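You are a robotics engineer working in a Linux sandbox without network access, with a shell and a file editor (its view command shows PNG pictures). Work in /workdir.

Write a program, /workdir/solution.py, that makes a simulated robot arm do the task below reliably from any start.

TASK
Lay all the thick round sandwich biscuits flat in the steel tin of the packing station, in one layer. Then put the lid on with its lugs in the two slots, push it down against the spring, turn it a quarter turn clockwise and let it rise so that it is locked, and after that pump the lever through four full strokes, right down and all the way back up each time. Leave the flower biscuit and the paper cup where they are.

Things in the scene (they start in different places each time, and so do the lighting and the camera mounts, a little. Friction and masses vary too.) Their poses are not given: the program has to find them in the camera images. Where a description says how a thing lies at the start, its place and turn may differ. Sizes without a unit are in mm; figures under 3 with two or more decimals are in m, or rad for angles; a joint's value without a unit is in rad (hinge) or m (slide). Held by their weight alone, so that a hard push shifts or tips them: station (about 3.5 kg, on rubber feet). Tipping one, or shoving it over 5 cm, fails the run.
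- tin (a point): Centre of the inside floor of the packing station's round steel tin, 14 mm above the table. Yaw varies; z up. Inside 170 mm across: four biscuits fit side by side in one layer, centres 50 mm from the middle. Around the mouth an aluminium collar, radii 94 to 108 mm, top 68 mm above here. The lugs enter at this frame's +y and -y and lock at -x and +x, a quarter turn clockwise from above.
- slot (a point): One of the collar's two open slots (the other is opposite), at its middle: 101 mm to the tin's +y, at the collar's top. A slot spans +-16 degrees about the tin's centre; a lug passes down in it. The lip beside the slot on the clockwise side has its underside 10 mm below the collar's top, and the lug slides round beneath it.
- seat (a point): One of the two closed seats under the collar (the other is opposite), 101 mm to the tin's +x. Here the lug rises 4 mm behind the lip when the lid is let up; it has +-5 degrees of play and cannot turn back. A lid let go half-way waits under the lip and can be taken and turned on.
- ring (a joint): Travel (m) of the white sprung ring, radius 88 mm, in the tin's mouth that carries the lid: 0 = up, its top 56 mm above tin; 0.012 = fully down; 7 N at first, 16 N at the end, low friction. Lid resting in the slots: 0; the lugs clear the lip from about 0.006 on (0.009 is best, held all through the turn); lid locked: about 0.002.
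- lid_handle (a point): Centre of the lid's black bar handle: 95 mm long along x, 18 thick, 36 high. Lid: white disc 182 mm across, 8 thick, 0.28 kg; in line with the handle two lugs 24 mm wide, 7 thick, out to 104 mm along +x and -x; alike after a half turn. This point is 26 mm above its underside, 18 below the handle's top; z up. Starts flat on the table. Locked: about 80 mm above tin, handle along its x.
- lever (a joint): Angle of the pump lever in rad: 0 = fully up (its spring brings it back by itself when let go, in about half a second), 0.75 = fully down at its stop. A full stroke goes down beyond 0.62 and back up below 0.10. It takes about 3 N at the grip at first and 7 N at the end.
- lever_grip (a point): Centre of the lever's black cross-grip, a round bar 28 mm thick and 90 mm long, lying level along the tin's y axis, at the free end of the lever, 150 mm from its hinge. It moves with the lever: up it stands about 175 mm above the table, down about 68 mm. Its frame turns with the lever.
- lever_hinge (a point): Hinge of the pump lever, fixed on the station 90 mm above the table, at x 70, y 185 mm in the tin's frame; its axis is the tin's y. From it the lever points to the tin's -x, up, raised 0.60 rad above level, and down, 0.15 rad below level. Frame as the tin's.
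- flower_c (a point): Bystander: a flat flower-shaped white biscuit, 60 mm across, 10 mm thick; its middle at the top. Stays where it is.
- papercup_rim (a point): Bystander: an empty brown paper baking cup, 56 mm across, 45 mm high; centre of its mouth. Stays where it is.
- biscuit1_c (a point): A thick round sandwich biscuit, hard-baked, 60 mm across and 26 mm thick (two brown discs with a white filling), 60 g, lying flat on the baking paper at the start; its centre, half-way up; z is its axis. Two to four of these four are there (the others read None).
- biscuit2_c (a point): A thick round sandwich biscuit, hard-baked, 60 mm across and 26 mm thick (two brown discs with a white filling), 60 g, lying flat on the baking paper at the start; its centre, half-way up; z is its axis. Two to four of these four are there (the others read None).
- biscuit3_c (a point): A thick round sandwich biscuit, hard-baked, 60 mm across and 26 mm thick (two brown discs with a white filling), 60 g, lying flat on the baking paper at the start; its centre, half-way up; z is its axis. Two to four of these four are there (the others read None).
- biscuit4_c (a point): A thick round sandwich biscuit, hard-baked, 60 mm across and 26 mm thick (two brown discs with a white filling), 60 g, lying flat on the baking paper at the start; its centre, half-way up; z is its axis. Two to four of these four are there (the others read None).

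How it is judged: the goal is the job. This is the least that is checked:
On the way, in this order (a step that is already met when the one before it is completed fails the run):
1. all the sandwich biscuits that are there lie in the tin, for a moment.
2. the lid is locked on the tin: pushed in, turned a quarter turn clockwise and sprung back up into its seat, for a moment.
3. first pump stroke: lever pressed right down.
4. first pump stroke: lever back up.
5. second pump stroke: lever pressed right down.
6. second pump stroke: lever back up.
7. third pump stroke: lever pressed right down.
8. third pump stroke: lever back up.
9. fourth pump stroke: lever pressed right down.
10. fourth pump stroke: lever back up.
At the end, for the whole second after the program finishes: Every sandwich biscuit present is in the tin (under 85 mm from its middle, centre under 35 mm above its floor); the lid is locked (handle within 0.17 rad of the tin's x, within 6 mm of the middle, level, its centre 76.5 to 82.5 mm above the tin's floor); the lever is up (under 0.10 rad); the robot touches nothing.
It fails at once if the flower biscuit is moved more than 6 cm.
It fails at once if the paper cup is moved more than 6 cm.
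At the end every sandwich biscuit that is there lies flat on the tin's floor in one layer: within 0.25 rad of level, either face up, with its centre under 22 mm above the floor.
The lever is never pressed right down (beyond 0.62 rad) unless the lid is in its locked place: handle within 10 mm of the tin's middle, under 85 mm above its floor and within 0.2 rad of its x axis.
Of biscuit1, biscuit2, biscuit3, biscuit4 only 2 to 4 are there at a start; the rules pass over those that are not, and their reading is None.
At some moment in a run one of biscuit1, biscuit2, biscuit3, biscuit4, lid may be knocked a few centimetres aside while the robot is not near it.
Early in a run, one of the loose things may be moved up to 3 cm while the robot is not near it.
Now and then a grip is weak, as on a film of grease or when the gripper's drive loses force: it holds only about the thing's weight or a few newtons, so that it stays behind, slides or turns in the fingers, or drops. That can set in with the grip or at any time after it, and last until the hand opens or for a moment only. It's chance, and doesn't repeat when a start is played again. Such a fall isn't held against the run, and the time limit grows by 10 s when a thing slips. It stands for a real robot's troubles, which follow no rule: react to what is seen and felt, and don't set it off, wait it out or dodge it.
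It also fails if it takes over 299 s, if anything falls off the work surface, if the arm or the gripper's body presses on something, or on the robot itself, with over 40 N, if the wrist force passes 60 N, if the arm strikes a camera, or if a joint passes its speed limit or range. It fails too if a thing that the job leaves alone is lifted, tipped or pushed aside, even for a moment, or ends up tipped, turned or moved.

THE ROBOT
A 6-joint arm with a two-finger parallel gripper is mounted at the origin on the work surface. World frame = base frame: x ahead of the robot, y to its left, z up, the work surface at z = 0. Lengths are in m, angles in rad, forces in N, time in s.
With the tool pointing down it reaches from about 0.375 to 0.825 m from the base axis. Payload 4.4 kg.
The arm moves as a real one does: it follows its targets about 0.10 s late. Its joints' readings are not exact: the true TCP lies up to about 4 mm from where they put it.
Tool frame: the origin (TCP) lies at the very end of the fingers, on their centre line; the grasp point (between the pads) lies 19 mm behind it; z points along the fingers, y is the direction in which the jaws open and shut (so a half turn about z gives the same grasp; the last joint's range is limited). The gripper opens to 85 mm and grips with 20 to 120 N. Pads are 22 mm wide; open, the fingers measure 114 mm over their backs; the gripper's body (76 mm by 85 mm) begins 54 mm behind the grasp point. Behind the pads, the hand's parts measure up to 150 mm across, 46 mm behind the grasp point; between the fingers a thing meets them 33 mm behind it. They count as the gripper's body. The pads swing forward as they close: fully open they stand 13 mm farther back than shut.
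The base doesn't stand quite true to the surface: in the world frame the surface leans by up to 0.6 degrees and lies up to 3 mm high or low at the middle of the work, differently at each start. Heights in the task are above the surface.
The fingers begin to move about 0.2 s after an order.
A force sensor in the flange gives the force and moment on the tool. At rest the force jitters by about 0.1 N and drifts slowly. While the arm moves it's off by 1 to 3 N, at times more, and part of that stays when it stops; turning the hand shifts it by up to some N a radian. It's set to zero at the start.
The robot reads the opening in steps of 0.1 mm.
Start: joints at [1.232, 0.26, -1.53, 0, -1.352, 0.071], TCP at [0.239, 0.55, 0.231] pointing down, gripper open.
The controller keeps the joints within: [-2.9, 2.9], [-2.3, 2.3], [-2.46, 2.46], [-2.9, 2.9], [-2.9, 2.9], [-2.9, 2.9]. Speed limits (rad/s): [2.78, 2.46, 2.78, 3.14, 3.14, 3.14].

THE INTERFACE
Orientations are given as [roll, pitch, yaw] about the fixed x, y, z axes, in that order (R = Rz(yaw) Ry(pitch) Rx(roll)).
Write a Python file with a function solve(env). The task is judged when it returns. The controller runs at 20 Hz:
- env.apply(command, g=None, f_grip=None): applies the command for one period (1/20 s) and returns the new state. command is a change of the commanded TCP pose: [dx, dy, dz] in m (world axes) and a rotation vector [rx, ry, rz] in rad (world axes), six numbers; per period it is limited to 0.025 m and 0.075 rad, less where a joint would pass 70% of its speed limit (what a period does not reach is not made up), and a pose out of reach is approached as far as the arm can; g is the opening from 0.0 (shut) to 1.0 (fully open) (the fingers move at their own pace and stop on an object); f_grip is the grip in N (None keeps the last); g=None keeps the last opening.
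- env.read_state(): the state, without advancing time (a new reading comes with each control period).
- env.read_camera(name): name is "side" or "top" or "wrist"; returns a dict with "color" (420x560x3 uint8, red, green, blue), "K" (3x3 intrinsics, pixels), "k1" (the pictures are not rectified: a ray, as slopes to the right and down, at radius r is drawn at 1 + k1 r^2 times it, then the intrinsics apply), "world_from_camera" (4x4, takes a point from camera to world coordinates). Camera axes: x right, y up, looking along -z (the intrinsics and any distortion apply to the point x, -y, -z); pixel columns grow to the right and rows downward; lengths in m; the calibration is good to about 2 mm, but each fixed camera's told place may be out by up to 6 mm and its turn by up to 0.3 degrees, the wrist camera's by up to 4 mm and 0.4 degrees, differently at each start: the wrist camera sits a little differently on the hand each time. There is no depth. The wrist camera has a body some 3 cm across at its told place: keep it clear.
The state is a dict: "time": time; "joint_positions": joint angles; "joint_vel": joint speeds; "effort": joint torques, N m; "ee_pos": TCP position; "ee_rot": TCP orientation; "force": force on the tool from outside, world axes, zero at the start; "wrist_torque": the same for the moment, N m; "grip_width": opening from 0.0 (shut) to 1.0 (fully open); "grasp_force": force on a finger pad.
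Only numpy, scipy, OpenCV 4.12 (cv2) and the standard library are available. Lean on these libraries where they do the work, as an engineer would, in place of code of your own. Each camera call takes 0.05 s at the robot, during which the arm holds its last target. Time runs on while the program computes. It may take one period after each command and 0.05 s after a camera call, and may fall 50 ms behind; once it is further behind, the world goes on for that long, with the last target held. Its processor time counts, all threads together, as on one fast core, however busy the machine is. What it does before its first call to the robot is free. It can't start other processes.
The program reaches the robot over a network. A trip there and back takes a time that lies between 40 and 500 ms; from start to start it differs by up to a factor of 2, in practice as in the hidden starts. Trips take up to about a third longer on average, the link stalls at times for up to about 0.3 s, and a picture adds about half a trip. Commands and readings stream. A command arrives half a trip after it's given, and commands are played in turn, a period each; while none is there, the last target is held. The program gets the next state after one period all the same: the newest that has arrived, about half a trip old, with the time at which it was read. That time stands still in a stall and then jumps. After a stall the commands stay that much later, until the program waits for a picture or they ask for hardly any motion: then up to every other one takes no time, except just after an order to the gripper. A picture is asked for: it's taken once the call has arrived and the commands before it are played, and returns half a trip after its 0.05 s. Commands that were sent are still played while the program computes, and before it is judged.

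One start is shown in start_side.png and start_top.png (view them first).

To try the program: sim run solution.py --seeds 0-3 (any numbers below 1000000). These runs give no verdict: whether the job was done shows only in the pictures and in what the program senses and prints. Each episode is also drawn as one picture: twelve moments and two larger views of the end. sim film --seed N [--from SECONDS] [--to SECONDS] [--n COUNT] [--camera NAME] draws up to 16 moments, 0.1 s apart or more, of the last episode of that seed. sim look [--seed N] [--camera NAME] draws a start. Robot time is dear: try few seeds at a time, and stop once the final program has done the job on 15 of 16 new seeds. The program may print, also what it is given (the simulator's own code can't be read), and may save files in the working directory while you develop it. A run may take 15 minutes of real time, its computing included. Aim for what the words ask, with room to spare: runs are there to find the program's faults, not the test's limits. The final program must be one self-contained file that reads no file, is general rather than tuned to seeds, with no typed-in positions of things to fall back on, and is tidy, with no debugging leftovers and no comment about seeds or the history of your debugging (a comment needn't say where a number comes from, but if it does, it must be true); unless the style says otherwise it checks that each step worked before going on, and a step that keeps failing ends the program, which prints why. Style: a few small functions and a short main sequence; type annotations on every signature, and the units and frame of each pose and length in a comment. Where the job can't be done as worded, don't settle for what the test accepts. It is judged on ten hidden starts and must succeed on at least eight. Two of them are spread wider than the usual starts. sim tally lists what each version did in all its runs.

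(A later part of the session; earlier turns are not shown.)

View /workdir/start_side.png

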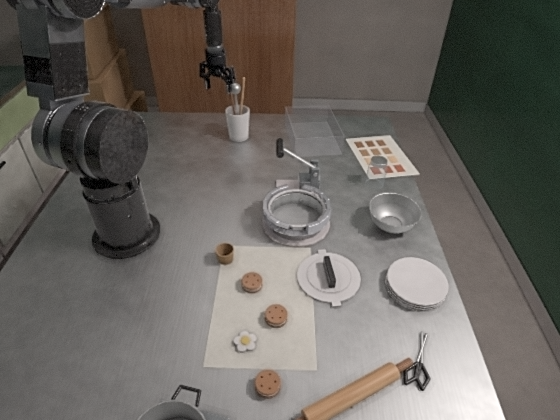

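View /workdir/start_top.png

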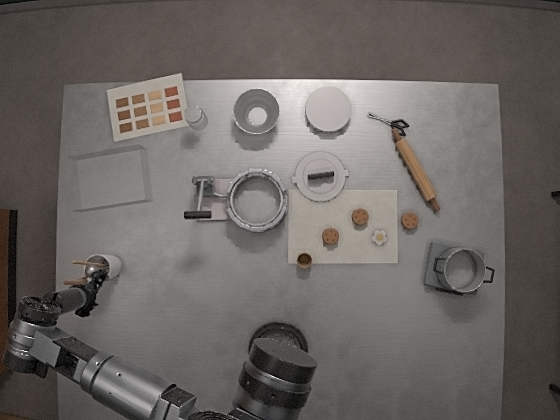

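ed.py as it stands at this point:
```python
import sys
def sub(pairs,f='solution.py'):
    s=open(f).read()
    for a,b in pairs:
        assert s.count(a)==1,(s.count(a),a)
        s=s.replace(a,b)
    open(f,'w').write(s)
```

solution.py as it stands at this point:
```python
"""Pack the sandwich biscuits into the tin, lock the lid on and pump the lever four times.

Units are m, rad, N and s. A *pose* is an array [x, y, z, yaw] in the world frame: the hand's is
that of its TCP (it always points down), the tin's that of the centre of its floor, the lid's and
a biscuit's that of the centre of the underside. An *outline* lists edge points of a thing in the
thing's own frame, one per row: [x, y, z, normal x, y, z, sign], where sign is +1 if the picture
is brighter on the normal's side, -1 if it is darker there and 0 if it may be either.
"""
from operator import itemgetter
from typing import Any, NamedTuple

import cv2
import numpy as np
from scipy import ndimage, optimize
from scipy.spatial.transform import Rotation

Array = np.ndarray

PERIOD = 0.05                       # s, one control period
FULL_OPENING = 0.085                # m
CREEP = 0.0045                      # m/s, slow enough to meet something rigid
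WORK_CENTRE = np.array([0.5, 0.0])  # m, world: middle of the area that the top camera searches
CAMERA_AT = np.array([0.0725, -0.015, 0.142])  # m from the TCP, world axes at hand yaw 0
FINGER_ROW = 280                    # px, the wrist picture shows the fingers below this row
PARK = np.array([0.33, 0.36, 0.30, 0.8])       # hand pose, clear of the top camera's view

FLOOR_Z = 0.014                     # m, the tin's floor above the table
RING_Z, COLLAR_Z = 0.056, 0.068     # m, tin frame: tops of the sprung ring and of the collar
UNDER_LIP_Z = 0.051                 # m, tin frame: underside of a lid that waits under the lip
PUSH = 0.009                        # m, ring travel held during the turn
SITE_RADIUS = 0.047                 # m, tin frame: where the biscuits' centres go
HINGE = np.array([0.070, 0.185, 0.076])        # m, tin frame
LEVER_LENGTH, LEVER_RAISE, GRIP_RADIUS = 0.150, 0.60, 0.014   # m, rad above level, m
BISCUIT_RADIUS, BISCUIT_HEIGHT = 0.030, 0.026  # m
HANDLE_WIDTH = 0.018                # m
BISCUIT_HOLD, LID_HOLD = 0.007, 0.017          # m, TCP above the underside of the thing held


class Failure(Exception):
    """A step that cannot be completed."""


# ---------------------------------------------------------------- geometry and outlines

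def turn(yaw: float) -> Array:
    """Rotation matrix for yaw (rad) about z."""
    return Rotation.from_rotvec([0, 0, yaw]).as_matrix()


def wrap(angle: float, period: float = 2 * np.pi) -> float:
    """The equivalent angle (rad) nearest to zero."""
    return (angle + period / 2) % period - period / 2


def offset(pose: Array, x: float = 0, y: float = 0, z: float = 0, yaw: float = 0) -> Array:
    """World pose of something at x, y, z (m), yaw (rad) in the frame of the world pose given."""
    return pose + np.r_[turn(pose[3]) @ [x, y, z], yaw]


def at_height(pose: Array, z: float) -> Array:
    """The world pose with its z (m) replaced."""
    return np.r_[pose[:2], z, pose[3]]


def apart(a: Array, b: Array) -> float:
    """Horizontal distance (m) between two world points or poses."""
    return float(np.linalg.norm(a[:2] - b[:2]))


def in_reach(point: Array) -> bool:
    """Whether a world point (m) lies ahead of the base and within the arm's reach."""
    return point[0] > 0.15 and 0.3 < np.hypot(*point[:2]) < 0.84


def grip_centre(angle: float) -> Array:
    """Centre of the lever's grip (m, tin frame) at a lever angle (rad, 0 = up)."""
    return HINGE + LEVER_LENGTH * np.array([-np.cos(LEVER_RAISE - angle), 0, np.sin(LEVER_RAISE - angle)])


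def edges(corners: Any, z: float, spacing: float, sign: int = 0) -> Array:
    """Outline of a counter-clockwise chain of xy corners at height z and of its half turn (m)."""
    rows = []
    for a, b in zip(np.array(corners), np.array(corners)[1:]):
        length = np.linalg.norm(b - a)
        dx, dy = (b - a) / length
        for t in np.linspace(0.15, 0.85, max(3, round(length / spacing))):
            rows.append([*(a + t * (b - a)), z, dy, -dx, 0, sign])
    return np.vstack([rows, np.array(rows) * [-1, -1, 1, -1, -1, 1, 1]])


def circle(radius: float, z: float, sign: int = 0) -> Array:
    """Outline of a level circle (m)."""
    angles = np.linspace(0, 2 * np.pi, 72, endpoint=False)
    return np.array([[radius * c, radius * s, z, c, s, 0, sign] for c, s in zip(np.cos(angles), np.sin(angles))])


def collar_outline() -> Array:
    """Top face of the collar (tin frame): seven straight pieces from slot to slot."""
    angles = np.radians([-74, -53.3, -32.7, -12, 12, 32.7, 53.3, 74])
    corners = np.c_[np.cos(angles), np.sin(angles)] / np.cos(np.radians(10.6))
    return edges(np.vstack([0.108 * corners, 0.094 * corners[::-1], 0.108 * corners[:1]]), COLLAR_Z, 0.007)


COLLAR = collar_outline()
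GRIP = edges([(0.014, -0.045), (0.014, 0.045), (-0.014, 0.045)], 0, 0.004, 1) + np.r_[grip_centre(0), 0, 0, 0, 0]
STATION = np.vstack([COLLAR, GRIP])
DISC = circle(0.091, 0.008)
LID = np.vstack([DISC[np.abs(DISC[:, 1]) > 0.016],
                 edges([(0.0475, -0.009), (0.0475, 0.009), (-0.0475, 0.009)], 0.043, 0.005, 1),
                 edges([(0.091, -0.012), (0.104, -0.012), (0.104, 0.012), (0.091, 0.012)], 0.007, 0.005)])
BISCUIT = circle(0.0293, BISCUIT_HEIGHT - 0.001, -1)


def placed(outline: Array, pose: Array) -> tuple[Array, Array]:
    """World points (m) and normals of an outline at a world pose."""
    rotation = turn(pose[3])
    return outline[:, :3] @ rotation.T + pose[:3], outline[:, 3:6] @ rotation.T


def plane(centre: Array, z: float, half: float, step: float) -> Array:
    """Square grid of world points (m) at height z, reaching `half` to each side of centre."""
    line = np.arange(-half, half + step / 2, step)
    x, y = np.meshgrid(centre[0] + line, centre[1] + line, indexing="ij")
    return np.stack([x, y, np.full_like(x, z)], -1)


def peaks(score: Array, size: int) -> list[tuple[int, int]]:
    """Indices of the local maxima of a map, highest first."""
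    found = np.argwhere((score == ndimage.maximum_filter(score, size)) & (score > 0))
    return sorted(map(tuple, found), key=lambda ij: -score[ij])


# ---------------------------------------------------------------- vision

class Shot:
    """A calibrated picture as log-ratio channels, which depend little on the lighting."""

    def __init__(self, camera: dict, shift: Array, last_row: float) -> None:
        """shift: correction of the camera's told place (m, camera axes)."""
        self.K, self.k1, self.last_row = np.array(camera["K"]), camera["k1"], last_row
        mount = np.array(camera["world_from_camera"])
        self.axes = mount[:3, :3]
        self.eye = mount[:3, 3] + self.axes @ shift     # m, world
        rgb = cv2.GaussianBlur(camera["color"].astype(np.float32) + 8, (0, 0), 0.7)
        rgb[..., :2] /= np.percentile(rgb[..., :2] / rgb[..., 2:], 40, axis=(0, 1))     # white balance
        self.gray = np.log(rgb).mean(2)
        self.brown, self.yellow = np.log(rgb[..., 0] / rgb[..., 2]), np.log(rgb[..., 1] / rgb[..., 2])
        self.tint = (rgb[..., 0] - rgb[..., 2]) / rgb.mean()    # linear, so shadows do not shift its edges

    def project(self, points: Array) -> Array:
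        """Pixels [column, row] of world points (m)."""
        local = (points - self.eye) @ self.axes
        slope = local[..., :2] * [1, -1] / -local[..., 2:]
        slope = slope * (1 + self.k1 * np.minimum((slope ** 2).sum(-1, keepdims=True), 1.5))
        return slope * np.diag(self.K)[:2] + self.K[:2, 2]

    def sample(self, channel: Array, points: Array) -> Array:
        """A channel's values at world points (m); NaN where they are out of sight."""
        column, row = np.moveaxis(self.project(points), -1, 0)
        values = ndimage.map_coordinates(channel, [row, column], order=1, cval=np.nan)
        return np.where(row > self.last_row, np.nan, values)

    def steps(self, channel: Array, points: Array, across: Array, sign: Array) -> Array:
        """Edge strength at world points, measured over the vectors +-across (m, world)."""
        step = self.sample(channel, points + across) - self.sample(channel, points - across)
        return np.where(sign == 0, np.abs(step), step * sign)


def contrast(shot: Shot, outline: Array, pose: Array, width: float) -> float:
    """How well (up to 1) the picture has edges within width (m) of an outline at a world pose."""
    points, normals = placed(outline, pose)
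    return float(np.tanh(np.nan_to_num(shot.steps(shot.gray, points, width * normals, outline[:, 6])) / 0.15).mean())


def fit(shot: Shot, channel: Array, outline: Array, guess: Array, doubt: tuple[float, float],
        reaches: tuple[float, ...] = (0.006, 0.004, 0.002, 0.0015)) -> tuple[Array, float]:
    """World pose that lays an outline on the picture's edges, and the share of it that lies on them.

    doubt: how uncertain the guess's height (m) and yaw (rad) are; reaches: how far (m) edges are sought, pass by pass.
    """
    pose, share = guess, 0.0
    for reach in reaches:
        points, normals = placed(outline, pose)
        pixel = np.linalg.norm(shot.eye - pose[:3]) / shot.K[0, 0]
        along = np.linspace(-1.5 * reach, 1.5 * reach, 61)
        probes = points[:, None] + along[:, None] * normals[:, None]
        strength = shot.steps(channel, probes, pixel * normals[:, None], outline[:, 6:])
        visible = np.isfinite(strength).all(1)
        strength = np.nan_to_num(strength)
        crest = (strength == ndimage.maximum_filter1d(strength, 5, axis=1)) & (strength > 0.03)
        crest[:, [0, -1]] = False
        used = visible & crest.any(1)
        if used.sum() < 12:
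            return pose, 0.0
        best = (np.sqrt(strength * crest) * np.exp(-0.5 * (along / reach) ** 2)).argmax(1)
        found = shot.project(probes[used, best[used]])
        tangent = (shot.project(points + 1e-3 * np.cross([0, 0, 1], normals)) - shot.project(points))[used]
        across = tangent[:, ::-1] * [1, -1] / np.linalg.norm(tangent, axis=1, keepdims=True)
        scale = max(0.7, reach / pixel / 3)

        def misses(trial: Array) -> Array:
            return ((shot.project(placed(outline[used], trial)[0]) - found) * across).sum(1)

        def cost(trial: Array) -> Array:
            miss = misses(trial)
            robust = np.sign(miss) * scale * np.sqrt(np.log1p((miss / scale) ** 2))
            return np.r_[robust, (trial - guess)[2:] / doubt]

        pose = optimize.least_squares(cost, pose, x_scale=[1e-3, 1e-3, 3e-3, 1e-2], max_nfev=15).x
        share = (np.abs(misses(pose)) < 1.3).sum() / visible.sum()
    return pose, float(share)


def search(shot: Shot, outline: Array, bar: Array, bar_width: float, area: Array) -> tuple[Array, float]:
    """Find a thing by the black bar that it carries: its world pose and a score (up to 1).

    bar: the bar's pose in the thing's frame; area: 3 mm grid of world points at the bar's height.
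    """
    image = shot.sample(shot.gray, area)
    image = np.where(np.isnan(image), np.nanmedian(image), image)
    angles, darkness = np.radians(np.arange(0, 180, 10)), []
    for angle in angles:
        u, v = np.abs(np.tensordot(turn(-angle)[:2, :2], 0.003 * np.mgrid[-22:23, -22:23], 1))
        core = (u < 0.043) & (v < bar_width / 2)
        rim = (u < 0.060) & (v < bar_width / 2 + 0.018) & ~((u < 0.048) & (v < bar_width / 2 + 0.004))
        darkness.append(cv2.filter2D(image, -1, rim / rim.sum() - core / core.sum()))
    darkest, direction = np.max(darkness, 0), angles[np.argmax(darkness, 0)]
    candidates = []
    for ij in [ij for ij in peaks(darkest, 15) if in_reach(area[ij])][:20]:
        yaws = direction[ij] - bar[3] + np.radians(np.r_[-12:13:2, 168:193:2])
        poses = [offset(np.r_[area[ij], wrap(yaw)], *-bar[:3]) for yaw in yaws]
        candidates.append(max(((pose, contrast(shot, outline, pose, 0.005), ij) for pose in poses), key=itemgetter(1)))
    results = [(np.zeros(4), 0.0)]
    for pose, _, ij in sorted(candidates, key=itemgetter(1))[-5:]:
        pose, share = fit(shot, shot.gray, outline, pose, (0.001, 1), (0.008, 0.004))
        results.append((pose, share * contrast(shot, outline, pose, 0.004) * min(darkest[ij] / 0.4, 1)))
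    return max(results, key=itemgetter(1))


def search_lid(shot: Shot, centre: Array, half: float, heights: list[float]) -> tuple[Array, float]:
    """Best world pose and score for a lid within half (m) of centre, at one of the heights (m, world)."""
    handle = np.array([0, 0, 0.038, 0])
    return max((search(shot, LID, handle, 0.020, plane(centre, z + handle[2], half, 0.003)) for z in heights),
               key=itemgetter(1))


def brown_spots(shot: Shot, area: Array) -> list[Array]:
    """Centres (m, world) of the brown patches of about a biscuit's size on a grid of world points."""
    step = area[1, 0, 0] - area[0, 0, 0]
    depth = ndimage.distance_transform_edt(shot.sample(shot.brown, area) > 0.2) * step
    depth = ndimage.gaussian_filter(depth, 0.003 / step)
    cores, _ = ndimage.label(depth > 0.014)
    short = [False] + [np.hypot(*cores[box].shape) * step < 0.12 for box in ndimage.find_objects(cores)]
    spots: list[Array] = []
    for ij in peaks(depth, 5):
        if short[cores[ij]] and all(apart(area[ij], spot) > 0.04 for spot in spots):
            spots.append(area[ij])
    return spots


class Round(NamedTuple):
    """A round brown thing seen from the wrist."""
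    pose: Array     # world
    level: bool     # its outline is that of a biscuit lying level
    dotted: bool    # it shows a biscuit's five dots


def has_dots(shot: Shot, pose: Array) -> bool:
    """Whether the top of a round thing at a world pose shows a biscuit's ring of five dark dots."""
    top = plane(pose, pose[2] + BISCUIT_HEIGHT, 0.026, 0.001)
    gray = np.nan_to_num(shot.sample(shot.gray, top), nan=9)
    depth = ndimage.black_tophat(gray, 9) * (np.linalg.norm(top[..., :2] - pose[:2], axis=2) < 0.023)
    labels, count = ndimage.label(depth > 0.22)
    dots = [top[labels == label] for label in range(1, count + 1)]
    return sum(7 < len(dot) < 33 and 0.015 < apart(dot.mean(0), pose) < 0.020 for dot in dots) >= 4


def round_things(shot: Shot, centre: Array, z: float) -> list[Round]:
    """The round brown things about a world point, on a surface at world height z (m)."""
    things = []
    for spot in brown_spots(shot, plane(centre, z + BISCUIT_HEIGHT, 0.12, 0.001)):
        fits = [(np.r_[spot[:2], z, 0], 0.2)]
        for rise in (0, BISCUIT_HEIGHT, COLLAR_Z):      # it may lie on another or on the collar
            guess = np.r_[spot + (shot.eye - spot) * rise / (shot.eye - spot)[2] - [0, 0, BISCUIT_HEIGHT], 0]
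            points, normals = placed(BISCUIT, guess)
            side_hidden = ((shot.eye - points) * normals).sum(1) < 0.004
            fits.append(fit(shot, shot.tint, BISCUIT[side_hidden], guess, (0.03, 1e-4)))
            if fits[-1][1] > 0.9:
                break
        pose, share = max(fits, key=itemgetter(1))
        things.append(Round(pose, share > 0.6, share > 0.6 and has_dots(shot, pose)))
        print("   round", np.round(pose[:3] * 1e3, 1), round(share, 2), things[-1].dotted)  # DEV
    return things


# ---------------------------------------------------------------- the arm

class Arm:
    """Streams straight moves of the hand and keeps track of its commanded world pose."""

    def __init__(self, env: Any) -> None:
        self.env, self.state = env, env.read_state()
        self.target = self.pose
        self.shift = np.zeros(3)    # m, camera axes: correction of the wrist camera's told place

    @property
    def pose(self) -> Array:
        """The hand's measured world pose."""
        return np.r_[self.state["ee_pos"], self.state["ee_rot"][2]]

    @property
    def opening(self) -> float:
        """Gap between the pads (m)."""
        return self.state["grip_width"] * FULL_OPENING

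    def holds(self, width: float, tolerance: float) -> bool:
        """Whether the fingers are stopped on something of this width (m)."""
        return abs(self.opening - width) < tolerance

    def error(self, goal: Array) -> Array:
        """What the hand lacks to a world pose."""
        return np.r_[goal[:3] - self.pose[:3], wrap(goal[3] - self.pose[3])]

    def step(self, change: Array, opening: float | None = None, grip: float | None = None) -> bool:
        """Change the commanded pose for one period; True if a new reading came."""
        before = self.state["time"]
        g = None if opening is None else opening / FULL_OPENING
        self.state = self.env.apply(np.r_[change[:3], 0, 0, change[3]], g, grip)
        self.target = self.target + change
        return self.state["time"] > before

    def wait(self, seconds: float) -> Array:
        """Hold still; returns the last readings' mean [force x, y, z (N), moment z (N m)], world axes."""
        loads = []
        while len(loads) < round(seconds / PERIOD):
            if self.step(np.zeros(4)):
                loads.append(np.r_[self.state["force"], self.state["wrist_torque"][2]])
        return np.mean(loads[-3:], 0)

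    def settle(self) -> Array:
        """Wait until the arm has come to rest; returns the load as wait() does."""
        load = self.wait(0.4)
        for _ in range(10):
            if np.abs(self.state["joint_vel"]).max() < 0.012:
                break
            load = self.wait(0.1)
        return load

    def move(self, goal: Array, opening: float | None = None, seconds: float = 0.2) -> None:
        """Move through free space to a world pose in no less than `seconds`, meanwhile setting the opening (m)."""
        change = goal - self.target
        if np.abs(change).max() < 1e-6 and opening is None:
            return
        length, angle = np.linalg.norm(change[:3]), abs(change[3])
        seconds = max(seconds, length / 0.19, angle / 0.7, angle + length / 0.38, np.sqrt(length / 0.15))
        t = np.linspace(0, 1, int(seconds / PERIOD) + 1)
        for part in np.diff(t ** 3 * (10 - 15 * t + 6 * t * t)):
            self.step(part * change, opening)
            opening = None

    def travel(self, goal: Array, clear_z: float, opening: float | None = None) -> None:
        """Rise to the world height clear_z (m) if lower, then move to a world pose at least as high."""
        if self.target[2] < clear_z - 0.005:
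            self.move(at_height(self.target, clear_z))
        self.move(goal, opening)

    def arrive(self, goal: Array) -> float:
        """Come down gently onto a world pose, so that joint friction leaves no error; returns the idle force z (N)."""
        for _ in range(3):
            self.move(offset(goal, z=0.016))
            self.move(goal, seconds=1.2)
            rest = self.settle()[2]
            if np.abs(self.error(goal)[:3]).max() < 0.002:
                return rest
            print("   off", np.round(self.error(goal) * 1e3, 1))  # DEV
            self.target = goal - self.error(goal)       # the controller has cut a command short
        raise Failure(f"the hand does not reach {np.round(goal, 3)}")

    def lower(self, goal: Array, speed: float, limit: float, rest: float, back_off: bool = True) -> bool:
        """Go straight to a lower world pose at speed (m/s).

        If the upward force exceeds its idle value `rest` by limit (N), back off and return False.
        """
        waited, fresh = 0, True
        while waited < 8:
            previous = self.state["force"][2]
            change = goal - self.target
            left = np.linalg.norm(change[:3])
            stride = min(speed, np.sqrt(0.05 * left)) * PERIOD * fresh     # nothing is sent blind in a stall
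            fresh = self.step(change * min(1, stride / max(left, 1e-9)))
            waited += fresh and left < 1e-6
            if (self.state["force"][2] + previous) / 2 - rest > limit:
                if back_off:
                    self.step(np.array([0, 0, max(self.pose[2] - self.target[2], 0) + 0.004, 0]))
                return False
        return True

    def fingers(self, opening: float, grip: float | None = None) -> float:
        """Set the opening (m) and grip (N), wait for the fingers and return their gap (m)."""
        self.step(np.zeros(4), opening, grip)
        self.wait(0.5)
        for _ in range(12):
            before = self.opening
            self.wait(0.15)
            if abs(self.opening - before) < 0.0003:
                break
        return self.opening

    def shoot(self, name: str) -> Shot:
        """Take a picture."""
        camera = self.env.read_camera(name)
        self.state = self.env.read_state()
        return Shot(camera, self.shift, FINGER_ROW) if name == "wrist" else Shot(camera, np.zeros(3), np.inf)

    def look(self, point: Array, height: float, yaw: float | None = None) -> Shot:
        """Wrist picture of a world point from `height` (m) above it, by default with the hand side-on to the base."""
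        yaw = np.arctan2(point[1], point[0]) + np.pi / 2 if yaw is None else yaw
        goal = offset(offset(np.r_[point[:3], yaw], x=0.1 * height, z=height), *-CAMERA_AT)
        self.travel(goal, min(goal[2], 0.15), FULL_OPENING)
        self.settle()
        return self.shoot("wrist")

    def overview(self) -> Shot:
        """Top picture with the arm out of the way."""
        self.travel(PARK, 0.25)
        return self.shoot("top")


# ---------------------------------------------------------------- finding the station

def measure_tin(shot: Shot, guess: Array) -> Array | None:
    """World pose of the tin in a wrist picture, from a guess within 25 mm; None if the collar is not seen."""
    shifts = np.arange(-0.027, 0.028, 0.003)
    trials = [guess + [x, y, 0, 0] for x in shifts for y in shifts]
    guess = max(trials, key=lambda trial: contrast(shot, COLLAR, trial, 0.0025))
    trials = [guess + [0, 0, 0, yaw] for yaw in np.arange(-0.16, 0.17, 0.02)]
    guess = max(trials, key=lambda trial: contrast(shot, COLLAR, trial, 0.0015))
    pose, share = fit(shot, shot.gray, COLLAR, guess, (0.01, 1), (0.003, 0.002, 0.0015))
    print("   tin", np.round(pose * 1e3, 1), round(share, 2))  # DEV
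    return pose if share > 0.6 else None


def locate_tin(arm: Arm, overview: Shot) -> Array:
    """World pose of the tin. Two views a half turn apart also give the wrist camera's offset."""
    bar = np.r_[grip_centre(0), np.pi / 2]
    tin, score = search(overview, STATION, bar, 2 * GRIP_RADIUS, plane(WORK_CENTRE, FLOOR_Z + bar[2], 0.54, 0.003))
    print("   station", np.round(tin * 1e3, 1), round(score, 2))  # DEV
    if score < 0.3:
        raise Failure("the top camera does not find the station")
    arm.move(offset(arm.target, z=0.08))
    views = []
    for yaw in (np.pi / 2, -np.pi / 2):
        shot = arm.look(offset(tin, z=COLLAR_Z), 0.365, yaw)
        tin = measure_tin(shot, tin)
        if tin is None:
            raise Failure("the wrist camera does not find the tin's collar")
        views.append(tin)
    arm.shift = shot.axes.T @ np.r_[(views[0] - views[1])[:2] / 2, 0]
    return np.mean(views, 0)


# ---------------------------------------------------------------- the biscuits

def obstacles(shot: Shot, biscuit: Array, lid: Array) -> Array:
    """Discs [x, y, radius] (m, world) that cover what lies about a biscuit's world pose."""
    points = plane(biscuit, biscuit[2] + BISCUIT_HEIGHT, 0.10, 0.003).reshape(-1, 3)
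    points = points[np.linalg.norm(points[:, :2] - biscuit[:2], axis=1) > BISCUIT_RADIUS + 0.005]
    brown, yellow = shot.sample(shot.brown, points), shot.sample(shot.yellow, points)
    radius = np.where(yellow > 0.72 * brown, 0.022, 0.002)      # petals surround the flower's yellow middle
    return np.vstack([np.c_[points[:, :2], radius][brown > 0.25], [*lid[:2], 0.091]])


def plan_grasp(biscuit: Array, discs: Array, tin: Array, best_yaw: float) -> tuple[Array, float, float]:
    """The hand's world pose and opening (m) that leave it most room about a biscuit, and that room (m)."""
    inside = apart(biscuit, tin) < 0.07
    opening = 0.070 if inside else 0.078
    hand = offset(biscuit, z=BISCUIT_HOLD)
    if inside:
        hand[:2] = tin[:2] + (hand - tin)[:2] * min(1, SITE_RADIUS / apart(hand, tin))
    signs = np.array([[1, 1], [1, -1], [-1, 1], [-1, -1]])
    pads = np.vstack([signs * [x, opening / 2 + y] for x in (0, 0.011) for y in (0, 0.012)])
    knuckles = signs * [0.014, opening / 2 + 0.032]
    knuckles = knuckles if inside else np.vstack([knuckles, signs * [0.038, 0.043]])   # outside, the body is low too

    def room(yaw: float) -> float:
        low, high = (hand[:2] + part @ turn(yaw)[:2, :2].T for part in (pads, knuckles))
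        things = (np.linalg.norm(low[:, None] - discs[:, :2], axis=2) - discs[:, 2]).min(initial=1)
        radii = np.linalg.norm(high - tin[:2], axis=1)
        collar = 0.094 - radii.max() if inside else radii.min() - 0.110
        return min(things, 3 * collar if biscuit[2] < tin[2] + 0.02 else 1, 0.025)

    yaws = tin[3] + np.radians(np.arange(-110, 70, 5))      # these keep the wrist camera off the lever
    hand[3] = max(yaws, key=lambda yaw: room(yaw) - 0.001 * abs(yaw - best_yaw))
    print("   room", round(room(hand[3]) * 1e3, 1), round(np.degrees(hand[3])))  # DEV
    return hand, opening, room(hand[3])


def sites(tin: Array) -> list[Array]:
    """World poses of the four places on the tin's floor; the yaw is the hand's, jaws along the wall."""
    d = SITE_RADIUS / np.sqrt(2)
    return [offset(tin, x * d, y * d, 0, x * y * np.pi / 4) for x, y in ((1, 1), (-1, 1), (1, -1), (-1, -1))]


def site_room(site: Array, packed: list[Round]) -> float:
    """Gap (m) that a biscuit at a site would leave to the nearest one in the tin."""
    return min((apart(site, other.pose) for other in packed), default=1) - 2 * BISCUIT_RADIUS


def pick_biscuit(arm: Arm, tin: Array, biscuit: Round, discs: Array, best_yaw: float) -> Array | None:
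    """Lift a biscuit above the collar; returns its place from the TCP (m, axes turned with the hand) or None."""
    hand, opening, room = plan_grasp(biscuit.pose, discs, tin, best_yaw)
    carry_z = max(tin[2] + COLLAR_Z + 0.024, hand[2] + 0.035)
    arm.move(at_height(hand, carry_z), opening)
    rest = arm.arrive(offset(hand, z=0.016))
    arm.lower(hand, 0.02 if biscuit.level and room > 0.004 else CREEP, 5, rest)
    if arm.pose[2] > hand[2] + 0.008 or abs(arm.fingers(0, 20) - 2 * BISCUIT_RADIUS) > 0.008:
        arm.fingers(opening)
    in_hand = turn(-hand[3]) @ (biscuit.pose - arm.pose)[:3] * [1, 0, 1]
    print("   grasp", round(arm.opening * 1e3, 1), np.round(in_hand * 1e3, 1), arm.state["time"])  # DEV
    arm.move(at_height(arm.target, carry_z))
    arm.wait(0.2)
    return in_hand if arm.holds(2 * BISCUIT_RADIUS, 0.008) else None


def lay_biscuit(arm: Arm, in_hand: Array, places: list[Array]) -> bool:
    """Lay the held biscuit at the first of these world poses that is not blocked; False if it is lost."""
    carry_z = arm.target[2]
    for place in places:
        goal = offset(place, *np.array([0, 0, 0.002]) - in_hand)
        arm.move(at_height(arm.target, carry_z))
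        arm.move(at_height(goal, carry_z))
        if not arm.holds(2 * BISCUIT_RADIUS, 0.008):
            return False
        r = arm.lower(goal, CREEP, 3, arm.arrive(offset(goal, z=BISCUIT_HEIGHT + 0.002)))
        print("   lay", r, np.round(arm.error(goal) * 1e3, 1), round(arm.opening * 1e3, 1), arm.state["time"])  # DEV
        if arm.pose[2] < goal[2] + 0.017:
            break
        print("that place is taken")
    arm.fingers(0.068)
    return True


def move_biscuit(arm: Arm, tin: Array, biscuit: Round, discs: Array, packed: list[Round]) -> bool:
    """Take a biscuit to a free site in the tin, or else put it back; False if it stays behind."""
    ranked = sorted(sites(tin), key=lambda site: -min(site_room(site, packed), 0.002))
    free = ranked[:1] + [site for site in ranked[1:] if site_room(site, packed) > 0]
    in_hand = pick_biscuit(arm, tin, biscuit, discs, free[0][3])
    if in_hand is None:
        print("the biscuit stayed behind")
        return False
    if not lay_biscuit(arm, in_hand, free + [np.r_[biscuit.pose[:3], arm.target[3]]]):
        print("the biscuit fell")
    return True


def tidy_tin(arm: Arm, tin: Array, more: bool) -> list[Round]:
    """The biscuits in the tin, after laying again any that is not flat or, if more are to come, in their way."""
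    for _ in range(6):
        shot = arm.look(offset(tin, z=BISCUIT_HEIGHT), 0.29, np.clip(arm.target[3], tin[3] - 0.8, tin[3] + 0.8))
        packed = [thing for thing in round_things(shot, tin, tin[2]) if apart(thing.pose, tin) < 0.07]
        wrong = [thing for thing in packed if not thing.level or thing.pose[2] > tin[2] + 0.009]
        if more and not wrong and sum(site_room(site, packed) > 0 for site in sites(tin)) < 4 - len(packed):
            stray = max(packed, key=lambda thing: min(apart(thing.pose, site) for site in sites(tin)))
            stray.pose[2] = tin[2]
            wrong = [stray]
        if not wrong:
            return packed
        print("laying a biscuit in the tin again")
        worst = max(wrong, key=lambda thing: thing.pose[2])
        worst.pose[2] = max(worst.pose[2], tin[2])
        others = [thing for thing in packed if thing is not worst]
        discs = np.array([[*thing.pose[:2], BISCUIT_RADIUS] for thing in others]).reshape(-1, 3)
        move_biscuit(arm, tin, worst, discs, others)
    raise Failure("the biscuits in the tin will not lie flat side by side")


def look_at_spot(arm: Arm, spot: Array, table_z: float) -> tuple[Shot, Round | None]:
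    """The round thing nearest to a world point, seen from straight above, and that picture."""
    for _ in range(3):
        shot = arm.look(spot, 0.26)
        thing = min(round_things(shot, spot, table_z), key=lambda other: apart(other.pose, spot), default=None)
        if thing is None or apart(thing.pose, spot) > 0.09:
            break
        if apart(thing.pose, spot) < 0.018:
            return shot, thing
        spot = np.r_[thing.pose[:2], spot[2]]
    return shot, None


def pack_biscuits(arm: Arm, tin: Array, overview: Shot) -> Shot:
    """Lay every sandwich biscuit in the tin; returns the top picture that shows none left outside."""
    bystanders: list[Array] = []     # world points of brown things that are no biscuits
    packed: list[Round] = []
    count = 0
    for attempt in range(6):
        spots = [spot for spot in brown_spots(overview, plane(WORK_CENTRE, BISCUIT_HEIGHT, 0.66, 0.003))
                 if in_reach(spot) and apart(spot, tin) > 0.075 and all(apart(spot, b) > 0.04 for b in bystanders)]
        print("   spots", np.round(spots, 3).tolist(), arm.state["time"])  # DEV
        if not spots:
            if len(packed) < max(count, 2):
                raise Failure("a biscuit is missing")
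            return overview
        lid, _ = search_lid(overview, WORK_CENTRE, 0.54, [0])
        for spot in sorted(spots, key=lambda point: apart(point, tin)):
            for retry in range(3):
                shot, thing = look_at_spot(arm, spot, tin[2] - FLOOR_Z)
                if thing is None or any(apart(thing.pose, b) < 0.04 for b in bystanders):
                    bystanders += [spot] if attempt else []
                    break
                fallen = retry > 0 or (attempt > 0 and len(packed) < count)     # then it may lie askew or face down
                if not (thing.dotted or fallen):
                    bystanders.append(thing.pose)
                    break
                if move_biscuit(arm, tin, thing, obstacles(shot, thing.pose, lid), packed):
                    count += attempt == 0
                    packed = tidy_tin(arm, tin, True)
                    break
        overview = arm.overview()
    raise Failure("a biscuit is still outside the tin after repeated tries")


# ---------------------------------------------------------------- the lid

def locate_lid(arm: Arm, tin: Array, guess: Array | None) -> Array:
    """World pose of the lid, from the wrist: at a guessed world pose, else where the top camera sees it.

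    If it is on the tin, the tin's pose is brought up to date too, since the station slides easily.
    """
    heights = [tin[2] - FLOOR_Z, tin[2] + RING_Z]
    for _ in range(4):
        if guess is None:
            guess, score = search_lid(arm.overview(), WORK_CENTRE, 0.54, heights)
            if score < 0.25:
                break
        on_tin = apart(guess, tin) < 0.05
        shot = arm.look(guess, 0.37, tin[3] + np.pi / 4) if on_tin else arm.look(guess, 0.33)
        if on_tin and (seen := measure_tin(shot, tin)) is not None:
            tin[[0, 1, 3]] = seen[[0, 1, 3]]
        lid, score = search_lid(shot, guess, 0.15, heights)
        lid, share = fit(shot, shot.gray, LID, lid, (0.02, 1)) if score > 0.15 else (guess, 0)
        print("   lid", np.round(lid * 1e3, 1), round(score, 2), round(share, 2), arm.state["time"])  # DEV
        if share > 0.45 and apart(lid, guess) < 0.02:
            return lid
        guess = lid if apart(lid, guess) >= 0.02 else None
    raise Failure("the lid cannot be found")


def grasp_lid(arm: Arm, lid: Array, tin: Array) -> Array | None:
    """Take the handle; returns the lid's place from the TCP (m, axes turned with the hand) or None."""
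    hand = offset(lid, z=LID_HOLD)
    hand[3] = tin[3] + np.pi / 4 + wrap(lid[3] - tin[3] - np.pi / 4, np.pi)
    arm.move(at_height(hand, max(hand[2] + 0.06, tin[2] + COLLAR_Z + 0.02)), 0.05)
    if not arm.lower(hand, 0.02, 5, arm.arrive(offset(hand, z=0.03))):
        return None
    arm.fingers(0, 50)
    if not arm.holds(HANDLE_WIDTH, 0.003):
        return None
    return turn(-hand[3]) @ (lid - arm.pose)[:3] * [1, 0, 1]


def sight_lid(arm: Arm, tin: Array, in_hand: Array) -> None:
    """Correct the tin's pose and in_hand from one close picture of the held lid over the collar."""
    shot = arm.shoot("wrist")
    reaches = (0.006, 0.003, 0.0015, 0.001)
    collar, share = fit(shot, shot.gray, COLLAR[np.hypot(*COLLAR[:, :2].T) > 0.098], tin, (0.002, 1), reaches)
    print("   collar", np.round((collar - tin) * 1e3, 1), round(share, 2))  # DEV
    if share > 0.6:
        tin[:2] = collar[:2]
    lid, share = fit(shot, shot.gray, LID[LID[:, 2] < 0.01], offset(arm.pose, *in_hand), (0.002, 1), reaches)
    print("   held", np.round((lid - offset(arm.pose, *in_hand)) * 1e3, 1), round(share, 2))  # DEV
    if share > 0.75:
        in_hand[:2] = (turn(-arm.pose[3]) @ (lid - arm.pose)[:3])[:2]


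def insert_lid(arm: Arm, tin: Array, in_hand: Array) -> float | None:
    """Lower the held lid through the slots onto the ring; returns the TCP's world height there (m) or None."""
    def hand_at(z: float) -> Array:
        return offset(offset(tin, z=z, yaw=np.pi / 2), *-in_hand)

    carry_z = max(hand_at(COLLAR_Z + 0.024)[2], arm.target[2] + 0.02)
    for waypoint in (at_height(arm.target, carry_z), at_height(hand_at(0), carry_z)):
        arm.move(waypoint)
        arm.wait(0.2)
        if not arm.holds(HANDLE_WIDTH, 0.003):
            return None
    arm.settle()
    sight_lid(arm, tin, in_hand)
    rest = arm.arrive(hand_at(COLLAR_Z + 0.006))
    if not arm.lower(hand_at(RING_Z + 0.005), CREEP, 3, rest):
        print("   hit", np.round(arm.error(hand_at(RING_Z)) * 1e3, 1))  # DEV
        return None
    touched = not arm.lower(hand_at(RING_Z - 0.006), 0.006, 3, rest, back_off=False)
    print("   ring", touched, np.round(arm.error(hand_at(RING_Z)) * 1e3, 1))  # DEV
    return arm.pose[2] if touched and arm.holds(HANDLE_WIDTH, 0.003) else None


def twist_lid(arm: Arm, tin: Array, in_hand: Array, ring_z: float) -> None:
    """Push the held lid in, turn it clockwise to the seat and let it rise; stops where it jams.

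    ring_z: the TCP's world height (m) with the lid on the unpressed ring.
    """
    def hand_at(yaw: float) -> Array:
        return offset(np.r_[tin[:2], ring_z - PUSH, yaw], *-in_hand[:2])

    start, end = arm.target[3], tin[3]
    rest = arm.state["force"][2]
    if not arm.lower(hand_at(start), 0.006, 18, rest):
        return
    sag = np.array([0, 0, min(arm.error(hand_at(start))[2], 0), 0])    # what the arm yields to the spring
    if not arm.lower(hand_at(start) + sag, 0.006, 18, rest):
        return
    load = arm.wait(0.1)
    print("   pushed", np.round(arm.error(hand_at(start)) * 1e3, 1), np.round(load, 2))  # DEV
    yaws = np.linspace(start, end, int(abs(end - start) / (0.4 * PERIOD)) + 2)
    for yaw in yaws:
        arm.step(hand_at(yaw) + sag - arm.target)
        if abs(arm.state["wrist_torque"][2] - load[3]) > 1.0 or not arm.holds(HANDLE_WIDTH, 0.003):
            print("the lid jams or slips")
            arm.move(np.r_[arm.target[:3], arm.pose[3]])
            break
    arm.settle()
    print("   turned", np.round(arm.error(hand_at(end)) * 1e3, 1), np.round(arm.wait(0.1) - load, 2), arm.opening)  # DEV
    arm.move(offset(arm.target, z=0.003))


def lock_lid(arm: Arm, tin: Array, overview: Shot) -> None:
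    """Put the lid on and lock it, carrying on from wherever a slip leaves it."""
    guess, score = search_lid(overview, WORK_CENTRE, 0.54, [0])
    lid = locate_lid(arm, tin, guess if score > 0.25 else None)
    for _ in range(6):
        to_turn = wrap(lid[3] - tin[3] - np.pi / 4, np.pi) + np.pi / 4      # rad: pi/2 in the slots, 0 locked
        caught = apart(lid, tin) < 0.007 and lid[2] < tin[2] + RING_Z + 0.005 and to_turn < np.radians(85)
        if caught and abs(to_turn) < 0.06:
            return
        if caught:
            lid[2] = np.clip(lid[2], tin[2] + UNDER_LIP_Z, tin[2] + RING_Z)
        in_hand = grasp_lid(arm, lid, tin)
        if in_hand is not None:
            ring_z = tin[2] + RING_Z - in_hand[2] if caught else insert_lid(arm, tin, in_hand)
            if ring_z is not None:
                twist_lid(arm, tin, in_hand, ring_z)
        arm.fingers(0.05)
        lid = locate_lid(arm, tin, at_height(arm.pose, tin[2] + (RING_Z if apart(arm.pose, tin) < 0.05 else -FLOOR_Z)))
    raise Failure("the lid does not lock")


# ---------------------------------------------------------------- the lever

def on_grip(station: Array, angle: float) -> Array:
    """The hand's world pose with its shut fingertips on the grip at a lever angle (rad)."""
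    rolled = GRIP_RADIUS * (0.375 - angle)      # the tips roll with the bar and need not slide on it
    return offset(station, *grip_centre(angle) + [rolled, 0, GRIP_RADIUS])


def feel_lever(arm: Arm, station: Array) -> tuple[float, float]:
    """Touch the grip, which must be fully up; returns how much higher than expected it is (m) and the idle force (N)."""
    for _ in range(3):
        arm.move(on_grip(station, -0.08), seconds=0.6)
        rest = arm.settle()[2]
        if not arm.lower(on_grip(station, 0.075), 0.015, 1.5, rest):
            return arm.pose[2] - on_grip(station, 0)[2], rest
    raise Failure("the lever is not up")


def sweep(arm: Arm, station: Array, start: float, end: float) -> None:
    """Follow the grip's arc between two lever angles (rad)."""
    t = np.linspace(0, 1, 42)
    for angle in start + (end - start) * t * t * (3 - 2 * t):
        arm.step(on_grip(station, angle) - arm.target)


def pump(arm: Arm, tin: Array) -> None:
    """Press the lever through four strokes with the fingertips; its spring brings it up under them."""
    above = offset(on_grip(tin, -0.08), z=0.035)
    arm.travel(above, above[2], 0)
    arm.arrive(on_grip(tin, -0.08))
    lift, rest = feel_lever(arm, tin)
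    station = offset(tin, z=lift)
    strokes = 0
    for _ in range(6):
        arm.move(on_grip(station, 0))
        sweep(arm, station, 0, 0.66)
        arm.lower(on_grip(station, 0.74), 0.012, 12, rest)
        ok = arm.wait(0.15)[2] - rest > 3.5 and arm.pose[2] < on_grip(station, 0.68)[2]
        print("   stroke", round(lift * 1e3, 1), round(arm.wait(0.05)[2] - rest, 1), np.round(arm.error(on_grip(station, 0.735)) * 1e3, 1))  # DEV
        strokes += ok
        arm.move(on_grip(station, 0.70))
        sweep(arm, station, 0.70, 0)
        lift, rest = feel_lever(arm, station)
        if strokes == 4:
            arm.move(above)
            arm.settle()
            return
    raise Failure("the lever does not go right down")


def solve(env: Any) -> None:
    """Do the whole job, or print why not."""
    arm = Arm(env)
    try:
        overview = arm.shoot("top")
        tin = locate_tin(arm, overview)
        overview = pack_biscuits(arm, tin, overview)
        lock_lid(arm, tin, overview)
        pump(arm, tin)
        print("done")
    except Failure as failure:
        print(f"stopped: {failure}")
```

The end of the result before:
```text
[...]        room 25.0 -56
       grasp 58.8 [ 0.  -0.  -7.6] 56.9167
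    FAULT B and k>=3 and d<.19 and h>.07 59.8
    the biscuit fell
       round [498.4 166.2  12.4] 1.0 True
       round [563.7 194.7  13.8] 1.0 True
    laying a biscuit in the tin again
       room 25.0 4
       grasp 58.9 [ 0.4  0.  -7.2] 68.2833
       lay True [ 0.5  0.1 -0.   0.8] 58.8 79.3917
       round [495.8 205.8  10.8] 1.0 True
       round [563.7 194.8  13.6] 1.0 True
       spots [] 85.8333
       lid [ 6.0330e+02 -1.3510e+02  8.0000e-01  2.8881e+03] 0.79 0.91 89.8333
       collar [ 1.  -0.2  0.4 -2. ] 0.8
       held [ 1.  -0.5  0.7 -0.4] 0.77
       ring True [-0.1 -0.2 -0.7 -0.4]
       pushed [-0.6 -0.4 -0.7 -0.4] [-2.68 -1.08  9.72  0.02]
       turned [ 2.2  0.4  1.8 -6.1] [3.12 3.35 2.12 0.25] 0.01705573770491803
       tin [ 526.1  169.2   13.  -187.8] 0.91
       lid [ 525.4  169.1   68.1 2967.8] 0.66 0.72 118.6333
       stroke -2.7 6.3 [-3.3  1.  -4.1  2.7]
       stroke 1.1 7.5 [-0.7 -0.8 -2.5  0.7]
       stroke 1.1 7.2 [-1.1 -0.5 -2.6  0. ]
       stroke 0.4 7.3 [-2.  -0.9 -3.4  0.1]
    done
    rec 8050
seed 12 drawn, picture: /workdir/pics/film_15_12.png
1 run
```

```bash
cd /workdir; python3 - <<'E'
from ed import sub
sub([('''    for _ in range(6):
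        to_turn =''','''    turned = False      # whether the last grip pushed it in and began to turn it
    for _ in range(6):
        to_turn ='''),
('''        caught = apart(lid, tin) < 0.007 and lid[2] < tin[2] + RING_Z + 0.005 and to_turn < np.radians(85)
''','''        caught = turned and to_turn < np.radians(85)      # the lugs are under the lip: it must not be lifted
'''),
('''            lid[2] = np.clip(lid[2], tin[2] + UNDER_LIP_Z, tin[2] + RING_Z)
''','''            lid[2] = tin[2] + (UNDER_LIP_Z if to_turn < np.radians(78) else RING_Z - 0.002)
        turned = caught
'''),
('''                twist_lid(arm, tin, in_hand, ring_z)
''','''                twist_lid(arm, tin, in_hand, ring_z)
                turned = True
'''),
('UNDER_LIP_Z = 0.051','UNDER_LIP_Z = 0.052'),
('''    if not arm.lower(hand, 0.02, 5, arm.arrive(offset(hand, z=0.03))):''','''    speed = 0.02 if lid[2] < tin[2] - 0.004 else 0.008      # off the table it may lie askew
    if not arm.lower(hand, speed, 5, arm.arrive(offset(hand, z=0.03))):'''),
('0.015, 1.5, rest):','0.012, 1.5, rest, back_off=False):'),
('''        arm.move(on_grip(station, 0))
        sweep(arm, station, 0, 0.66)''','''        arm.move(on_grip(station, 0.05))
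        sweep(arm, station, 0.05, 0.66)'''),
('np.linspace(0, 1, 42)','np.linspace(0, 1, 46)'),
])
E
cat > f2.txt <<'E'
_G={'k':0}; _PLAN=__PLAN__
_lt=locate_tin
def locate_tin(a,o):
    _G['tin']=_lt(a,o); return _G['tin']
_lay=lay_biscuit
def lay_biscuit(arm,in_hand,places):
    _G['k']+=1
    if _G['k'] not in _PLAN: return _lay(arm,in_hand,places)
    x,y,z=_PLAN[_G['k']]; g=offset(_G['tin'],x/1e3,y/1e3,z/1e3+.0075,-np.pi/4 if z<70 else 0)
    arm.move(at_height(g,max(arm.target[2],g[2]))); arm.move(g); arm.settle(); arm.fingers(.068); print('FAULT',x,y,z,arm.state['time']); return False
_pump=pump
def pump(a,t): print('skip pump')
def lock_lid(a,t,o): print('skip lid')
E
cat > inj2.sh <<'E'
#!/bin/bash
cat solution.py wrap.txt > dev_$1.py; sed "s/__PLAN__/$2/" f2.txt >> dev_$1.py; sim run dev_$1.py --seeds $1
E
chmod +x inj2.sh
./inj2.sh 8 "{2:(33,-8,40),5:(20,20,45)}" > o3.txt &
./inj2.sh 9 "{1:(0,-97,85),3:(-70,-70,85),5:(60,-60,85)}" > o5.txt &
./inj2.sh 11 "{1:(-80,-85,85),4:(0,25,60)}" > o4.txt; wait; cat o3.txt o5.txt o4.txt
```

```text
seed 8: ran (111.83 s, 1.32 s of it while the program computed)
  peaks (forces smoothed over 0.04 s; joint_speed as a share of its limit): {'wrist_N': 18.97, 'joint_speed': 0.58}
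  printed:
       station [479.5 142.1  14.3 164.8] 0.88
       tin [477.9 145.2  10.6 175.9] 0.94
       tin [478.6 145.9   9.8 176.5] 0.79
       spots [[0.494, -0.159, 0.026], [0.458, -0.264, 0.026], [0.356, -0.297, 0.026], [0.527, -0.072, 0.026], [0.488, -0.387, 0.026]] 9.7833
       round [ 492.4 -112.4   -6.1] 1.0 True
       round [532.7 -53.2  -6.1] 1.0 True
       round [ 492.3 -112.8   -6.2] 1.0 True
       round [532.6 -53.5  -5.8] 1.0 True
       room 25.0 55
       grasp 59.1 [-0.5 -0.  -7.6] 21.3583
       lay True [-0.3 -0.8 -0.7 -0.4] 58.9 32.4
       round [504.1 185.    8.7] 1.0 True
       round [ 492.6 -110.9   -4.8] 1.0 True
       round [ 492.8 -111.5   -5.4] 1.0 True
       room 25.0 -35
       grasp 59.1 [-0.2 -0.  -7.7] 46.35
    FAULT 33 -8 40 50.55
    the biscuit fell
       round [511.7 113.3  10.9] 1.0 True
       round [504.7 185.7   9.2] 1.0 True
       round [ 457.8 -259.3   -4.2] 1.0 True
       round [ 487.9 -385.7    2.3] 1.0 False
       round [ 353.2 -292.9   -3.4] 1.0 True
       room 25.0 -35
       grasp 59.1 [-0.1 -0.  -7.6] 63.4333
       lay True [ 0.1  0.3 -0.2  0.1] 58.8 75.3833
       round [437.9 169.4  12.2] 1.0 True
       round [511.7 113.3  10.7] 1.0 True
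       round [504.5 185.2  10.3] 1.0 True
       round [ 353.6 -292.    -5.8] 1.0 True
       round [ 476.  -369.    -3.8] 0.2 False
       room 25.0 55
       grasp 59.1 [-0.1  0.  -7.6] 86.8083
       lay True [ 0.4 -0.4 -0.2  0.2] 58.9 98.65
       round [511.6 113.2  10.7] 1.0 True
       round [437.4 169.3  11.9] 1.0 True
       round [449.9 107.4   9.8] 1.0 True
       round [504.  185.3   9.4] 1.0 True
       round [ 485.8 -377.4    2.4] 1.0 False
       spots [] 110.4167
    skip lid
    skip pump
    done
    rec 7840
seed 8 drawn, picture: /workdir/pics/film_18_8.png
1 run
seed 9: stopped at 38.25 s: the force at the wrist passed 60 N (38.25 s, 0.9 s of it while the program computed)
  peaks (forces smoothed over 0.04 s; joint_speed as a share of its limit): {'wrist_N': 71.1, 'joint_speed': 0.55}
  printed:
       station [533.  164.7  13.9 149.4] 0.81
       tin [526.6 164.1   8.5 175.9] 0.89
       tin [523.2 161.1   9.1 178. ] 0.86
       spots [[0.485, -0.471, 0.026], [0.527, -0.24, 0.026], [0.446, -0.174, 0.026], [0.458, -0.027, 0.026], [0.404, -0.315, 0.026]] 9.9417
       round [449.4 -28.8  -4.4] 1.0 True
       room 25.0 55
       grasp 59.1 [-0.5  0.  -7.6] 20.625
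    FAULT 0 -97 85 24.1167
    the biscuit fell
       round [542.7  66.5  77.5] 1.0 True
       round [ 518.6 -242.    -4.9] 1.0 True
       round [ 435.8 -175.1   -4.3] 1.0 True
       room 24.7 75
       grasp 59.1 [ 0.  -0.  -7.3] 34.4083
    rec 9086
seed 9 drawn, picture: /workdir/pics/film_20_9.png
1 run
seed 11: ran (141.32 s, 1.13 s of it while the program computed)
  peaks (forces smoothed over 0.04 s; joint_speed as a share of its limit): {'wrist_N': 27.74, 'joint_speed': 0.58}
  printed:
       station [ 449.4   65.2   14.2 -292.5] 0.78
       tin [ 458.6   63.2    6.  -271.5] 0.87
       tin [ 453.5   67.9    6.  -280.3] 0.85
       spots [[0.422, -0.201, 0.026], [0.509, -0.207, 0.026], [0.485, -0.111, 0.026], [0.317, -0.315, 0.026], [0.596, -0.282, 0.026]] 9.9833
       round [ 489.6 -112.2   -8.3] 1.0 True
       round [ 513.8 -207.2   -9.5] 1.0 False
       room 23.2 -36
       grasp 59.1 [-0.  -0.  -7.6] 22.45
    FAULT -80 -85 85 25.7
    the biscuit fell
       round [ 514.  -205.1   -9.3] 1.0 True
       round [ 423.7 -200.5   -8. ] 1.0 True
       room 25.0 29
       grasp 58.8 [-0.1 -0.  -7.5] 36.1833
    the biscuit stayed behind
       round [ 513.8 -205.    -8.7] 1.0 True
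       round [ 416.4 -194.9   -8.6] 1.0 True
       room 25.0 29
       grasp 59.1 [-0.4 -0.  -7.5] 44.7083
       lay True [-0.2 -0.2 -0.5  0.7] 58.9 56.15
       round [497.1  89.3   5.7] 1.0 True
       round [ 6.016e+02 -2.817e+02  2.000e-01] 1.0 False
       round [ 513.2 -205.6   -9.3] 1.0 True
       room 25.0 -101
       grasp 59.1 [ 0.5  0.  -7.5] 70.2083
       lay True [ 0.5 -0.5 -0.2 -0.2] 58.9 81.6167
       round [428.2 105.2   7. ] 1.0 True
       round [497.7  89.2   6.8] 1.0 True
       round [ 596.  -277.6   -1.2] 1.0 False
       round [ 369.8 -300.7   -8.2] 1.0 True
       round [ 369.7 -301.5   -9.5] 1.0 True
       room 25.0 -61
       grasp 59.1 [ 0.  -0.  -7.6] 99.125
    FAULT 0 25 60 103.7167
    the biscuit fell
       round [459.8  89.   31.8] 0.72 True
    laying a biscuit in the tin again
       room 25.0 29
       grasp 59.1 [-0.2 -0.  -7.5] 112.4083
       lay False [  0.3  -0.  -23.8  -0.6] 58.9 116.9583
    that place is taken
       lay False [  0.4  -0.3 -23.8   0.4] 58.9 123.15
    that place is taken
       lay True [-0.2 -0.5 -0.5  0.4] 58.9 133.1917
       round [428.6 105.2   7. ] 1.0 True
       round [476.   23.1   6.7] 1.0 True
       round [497.8  89.4   6.6] 1.0 True
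       spots [] 139.9083
    stopped: a biscuit is missing
    rec 6005
seed 11 drawn, picture: /workdir/pics/film_19_11.png
1 run
```

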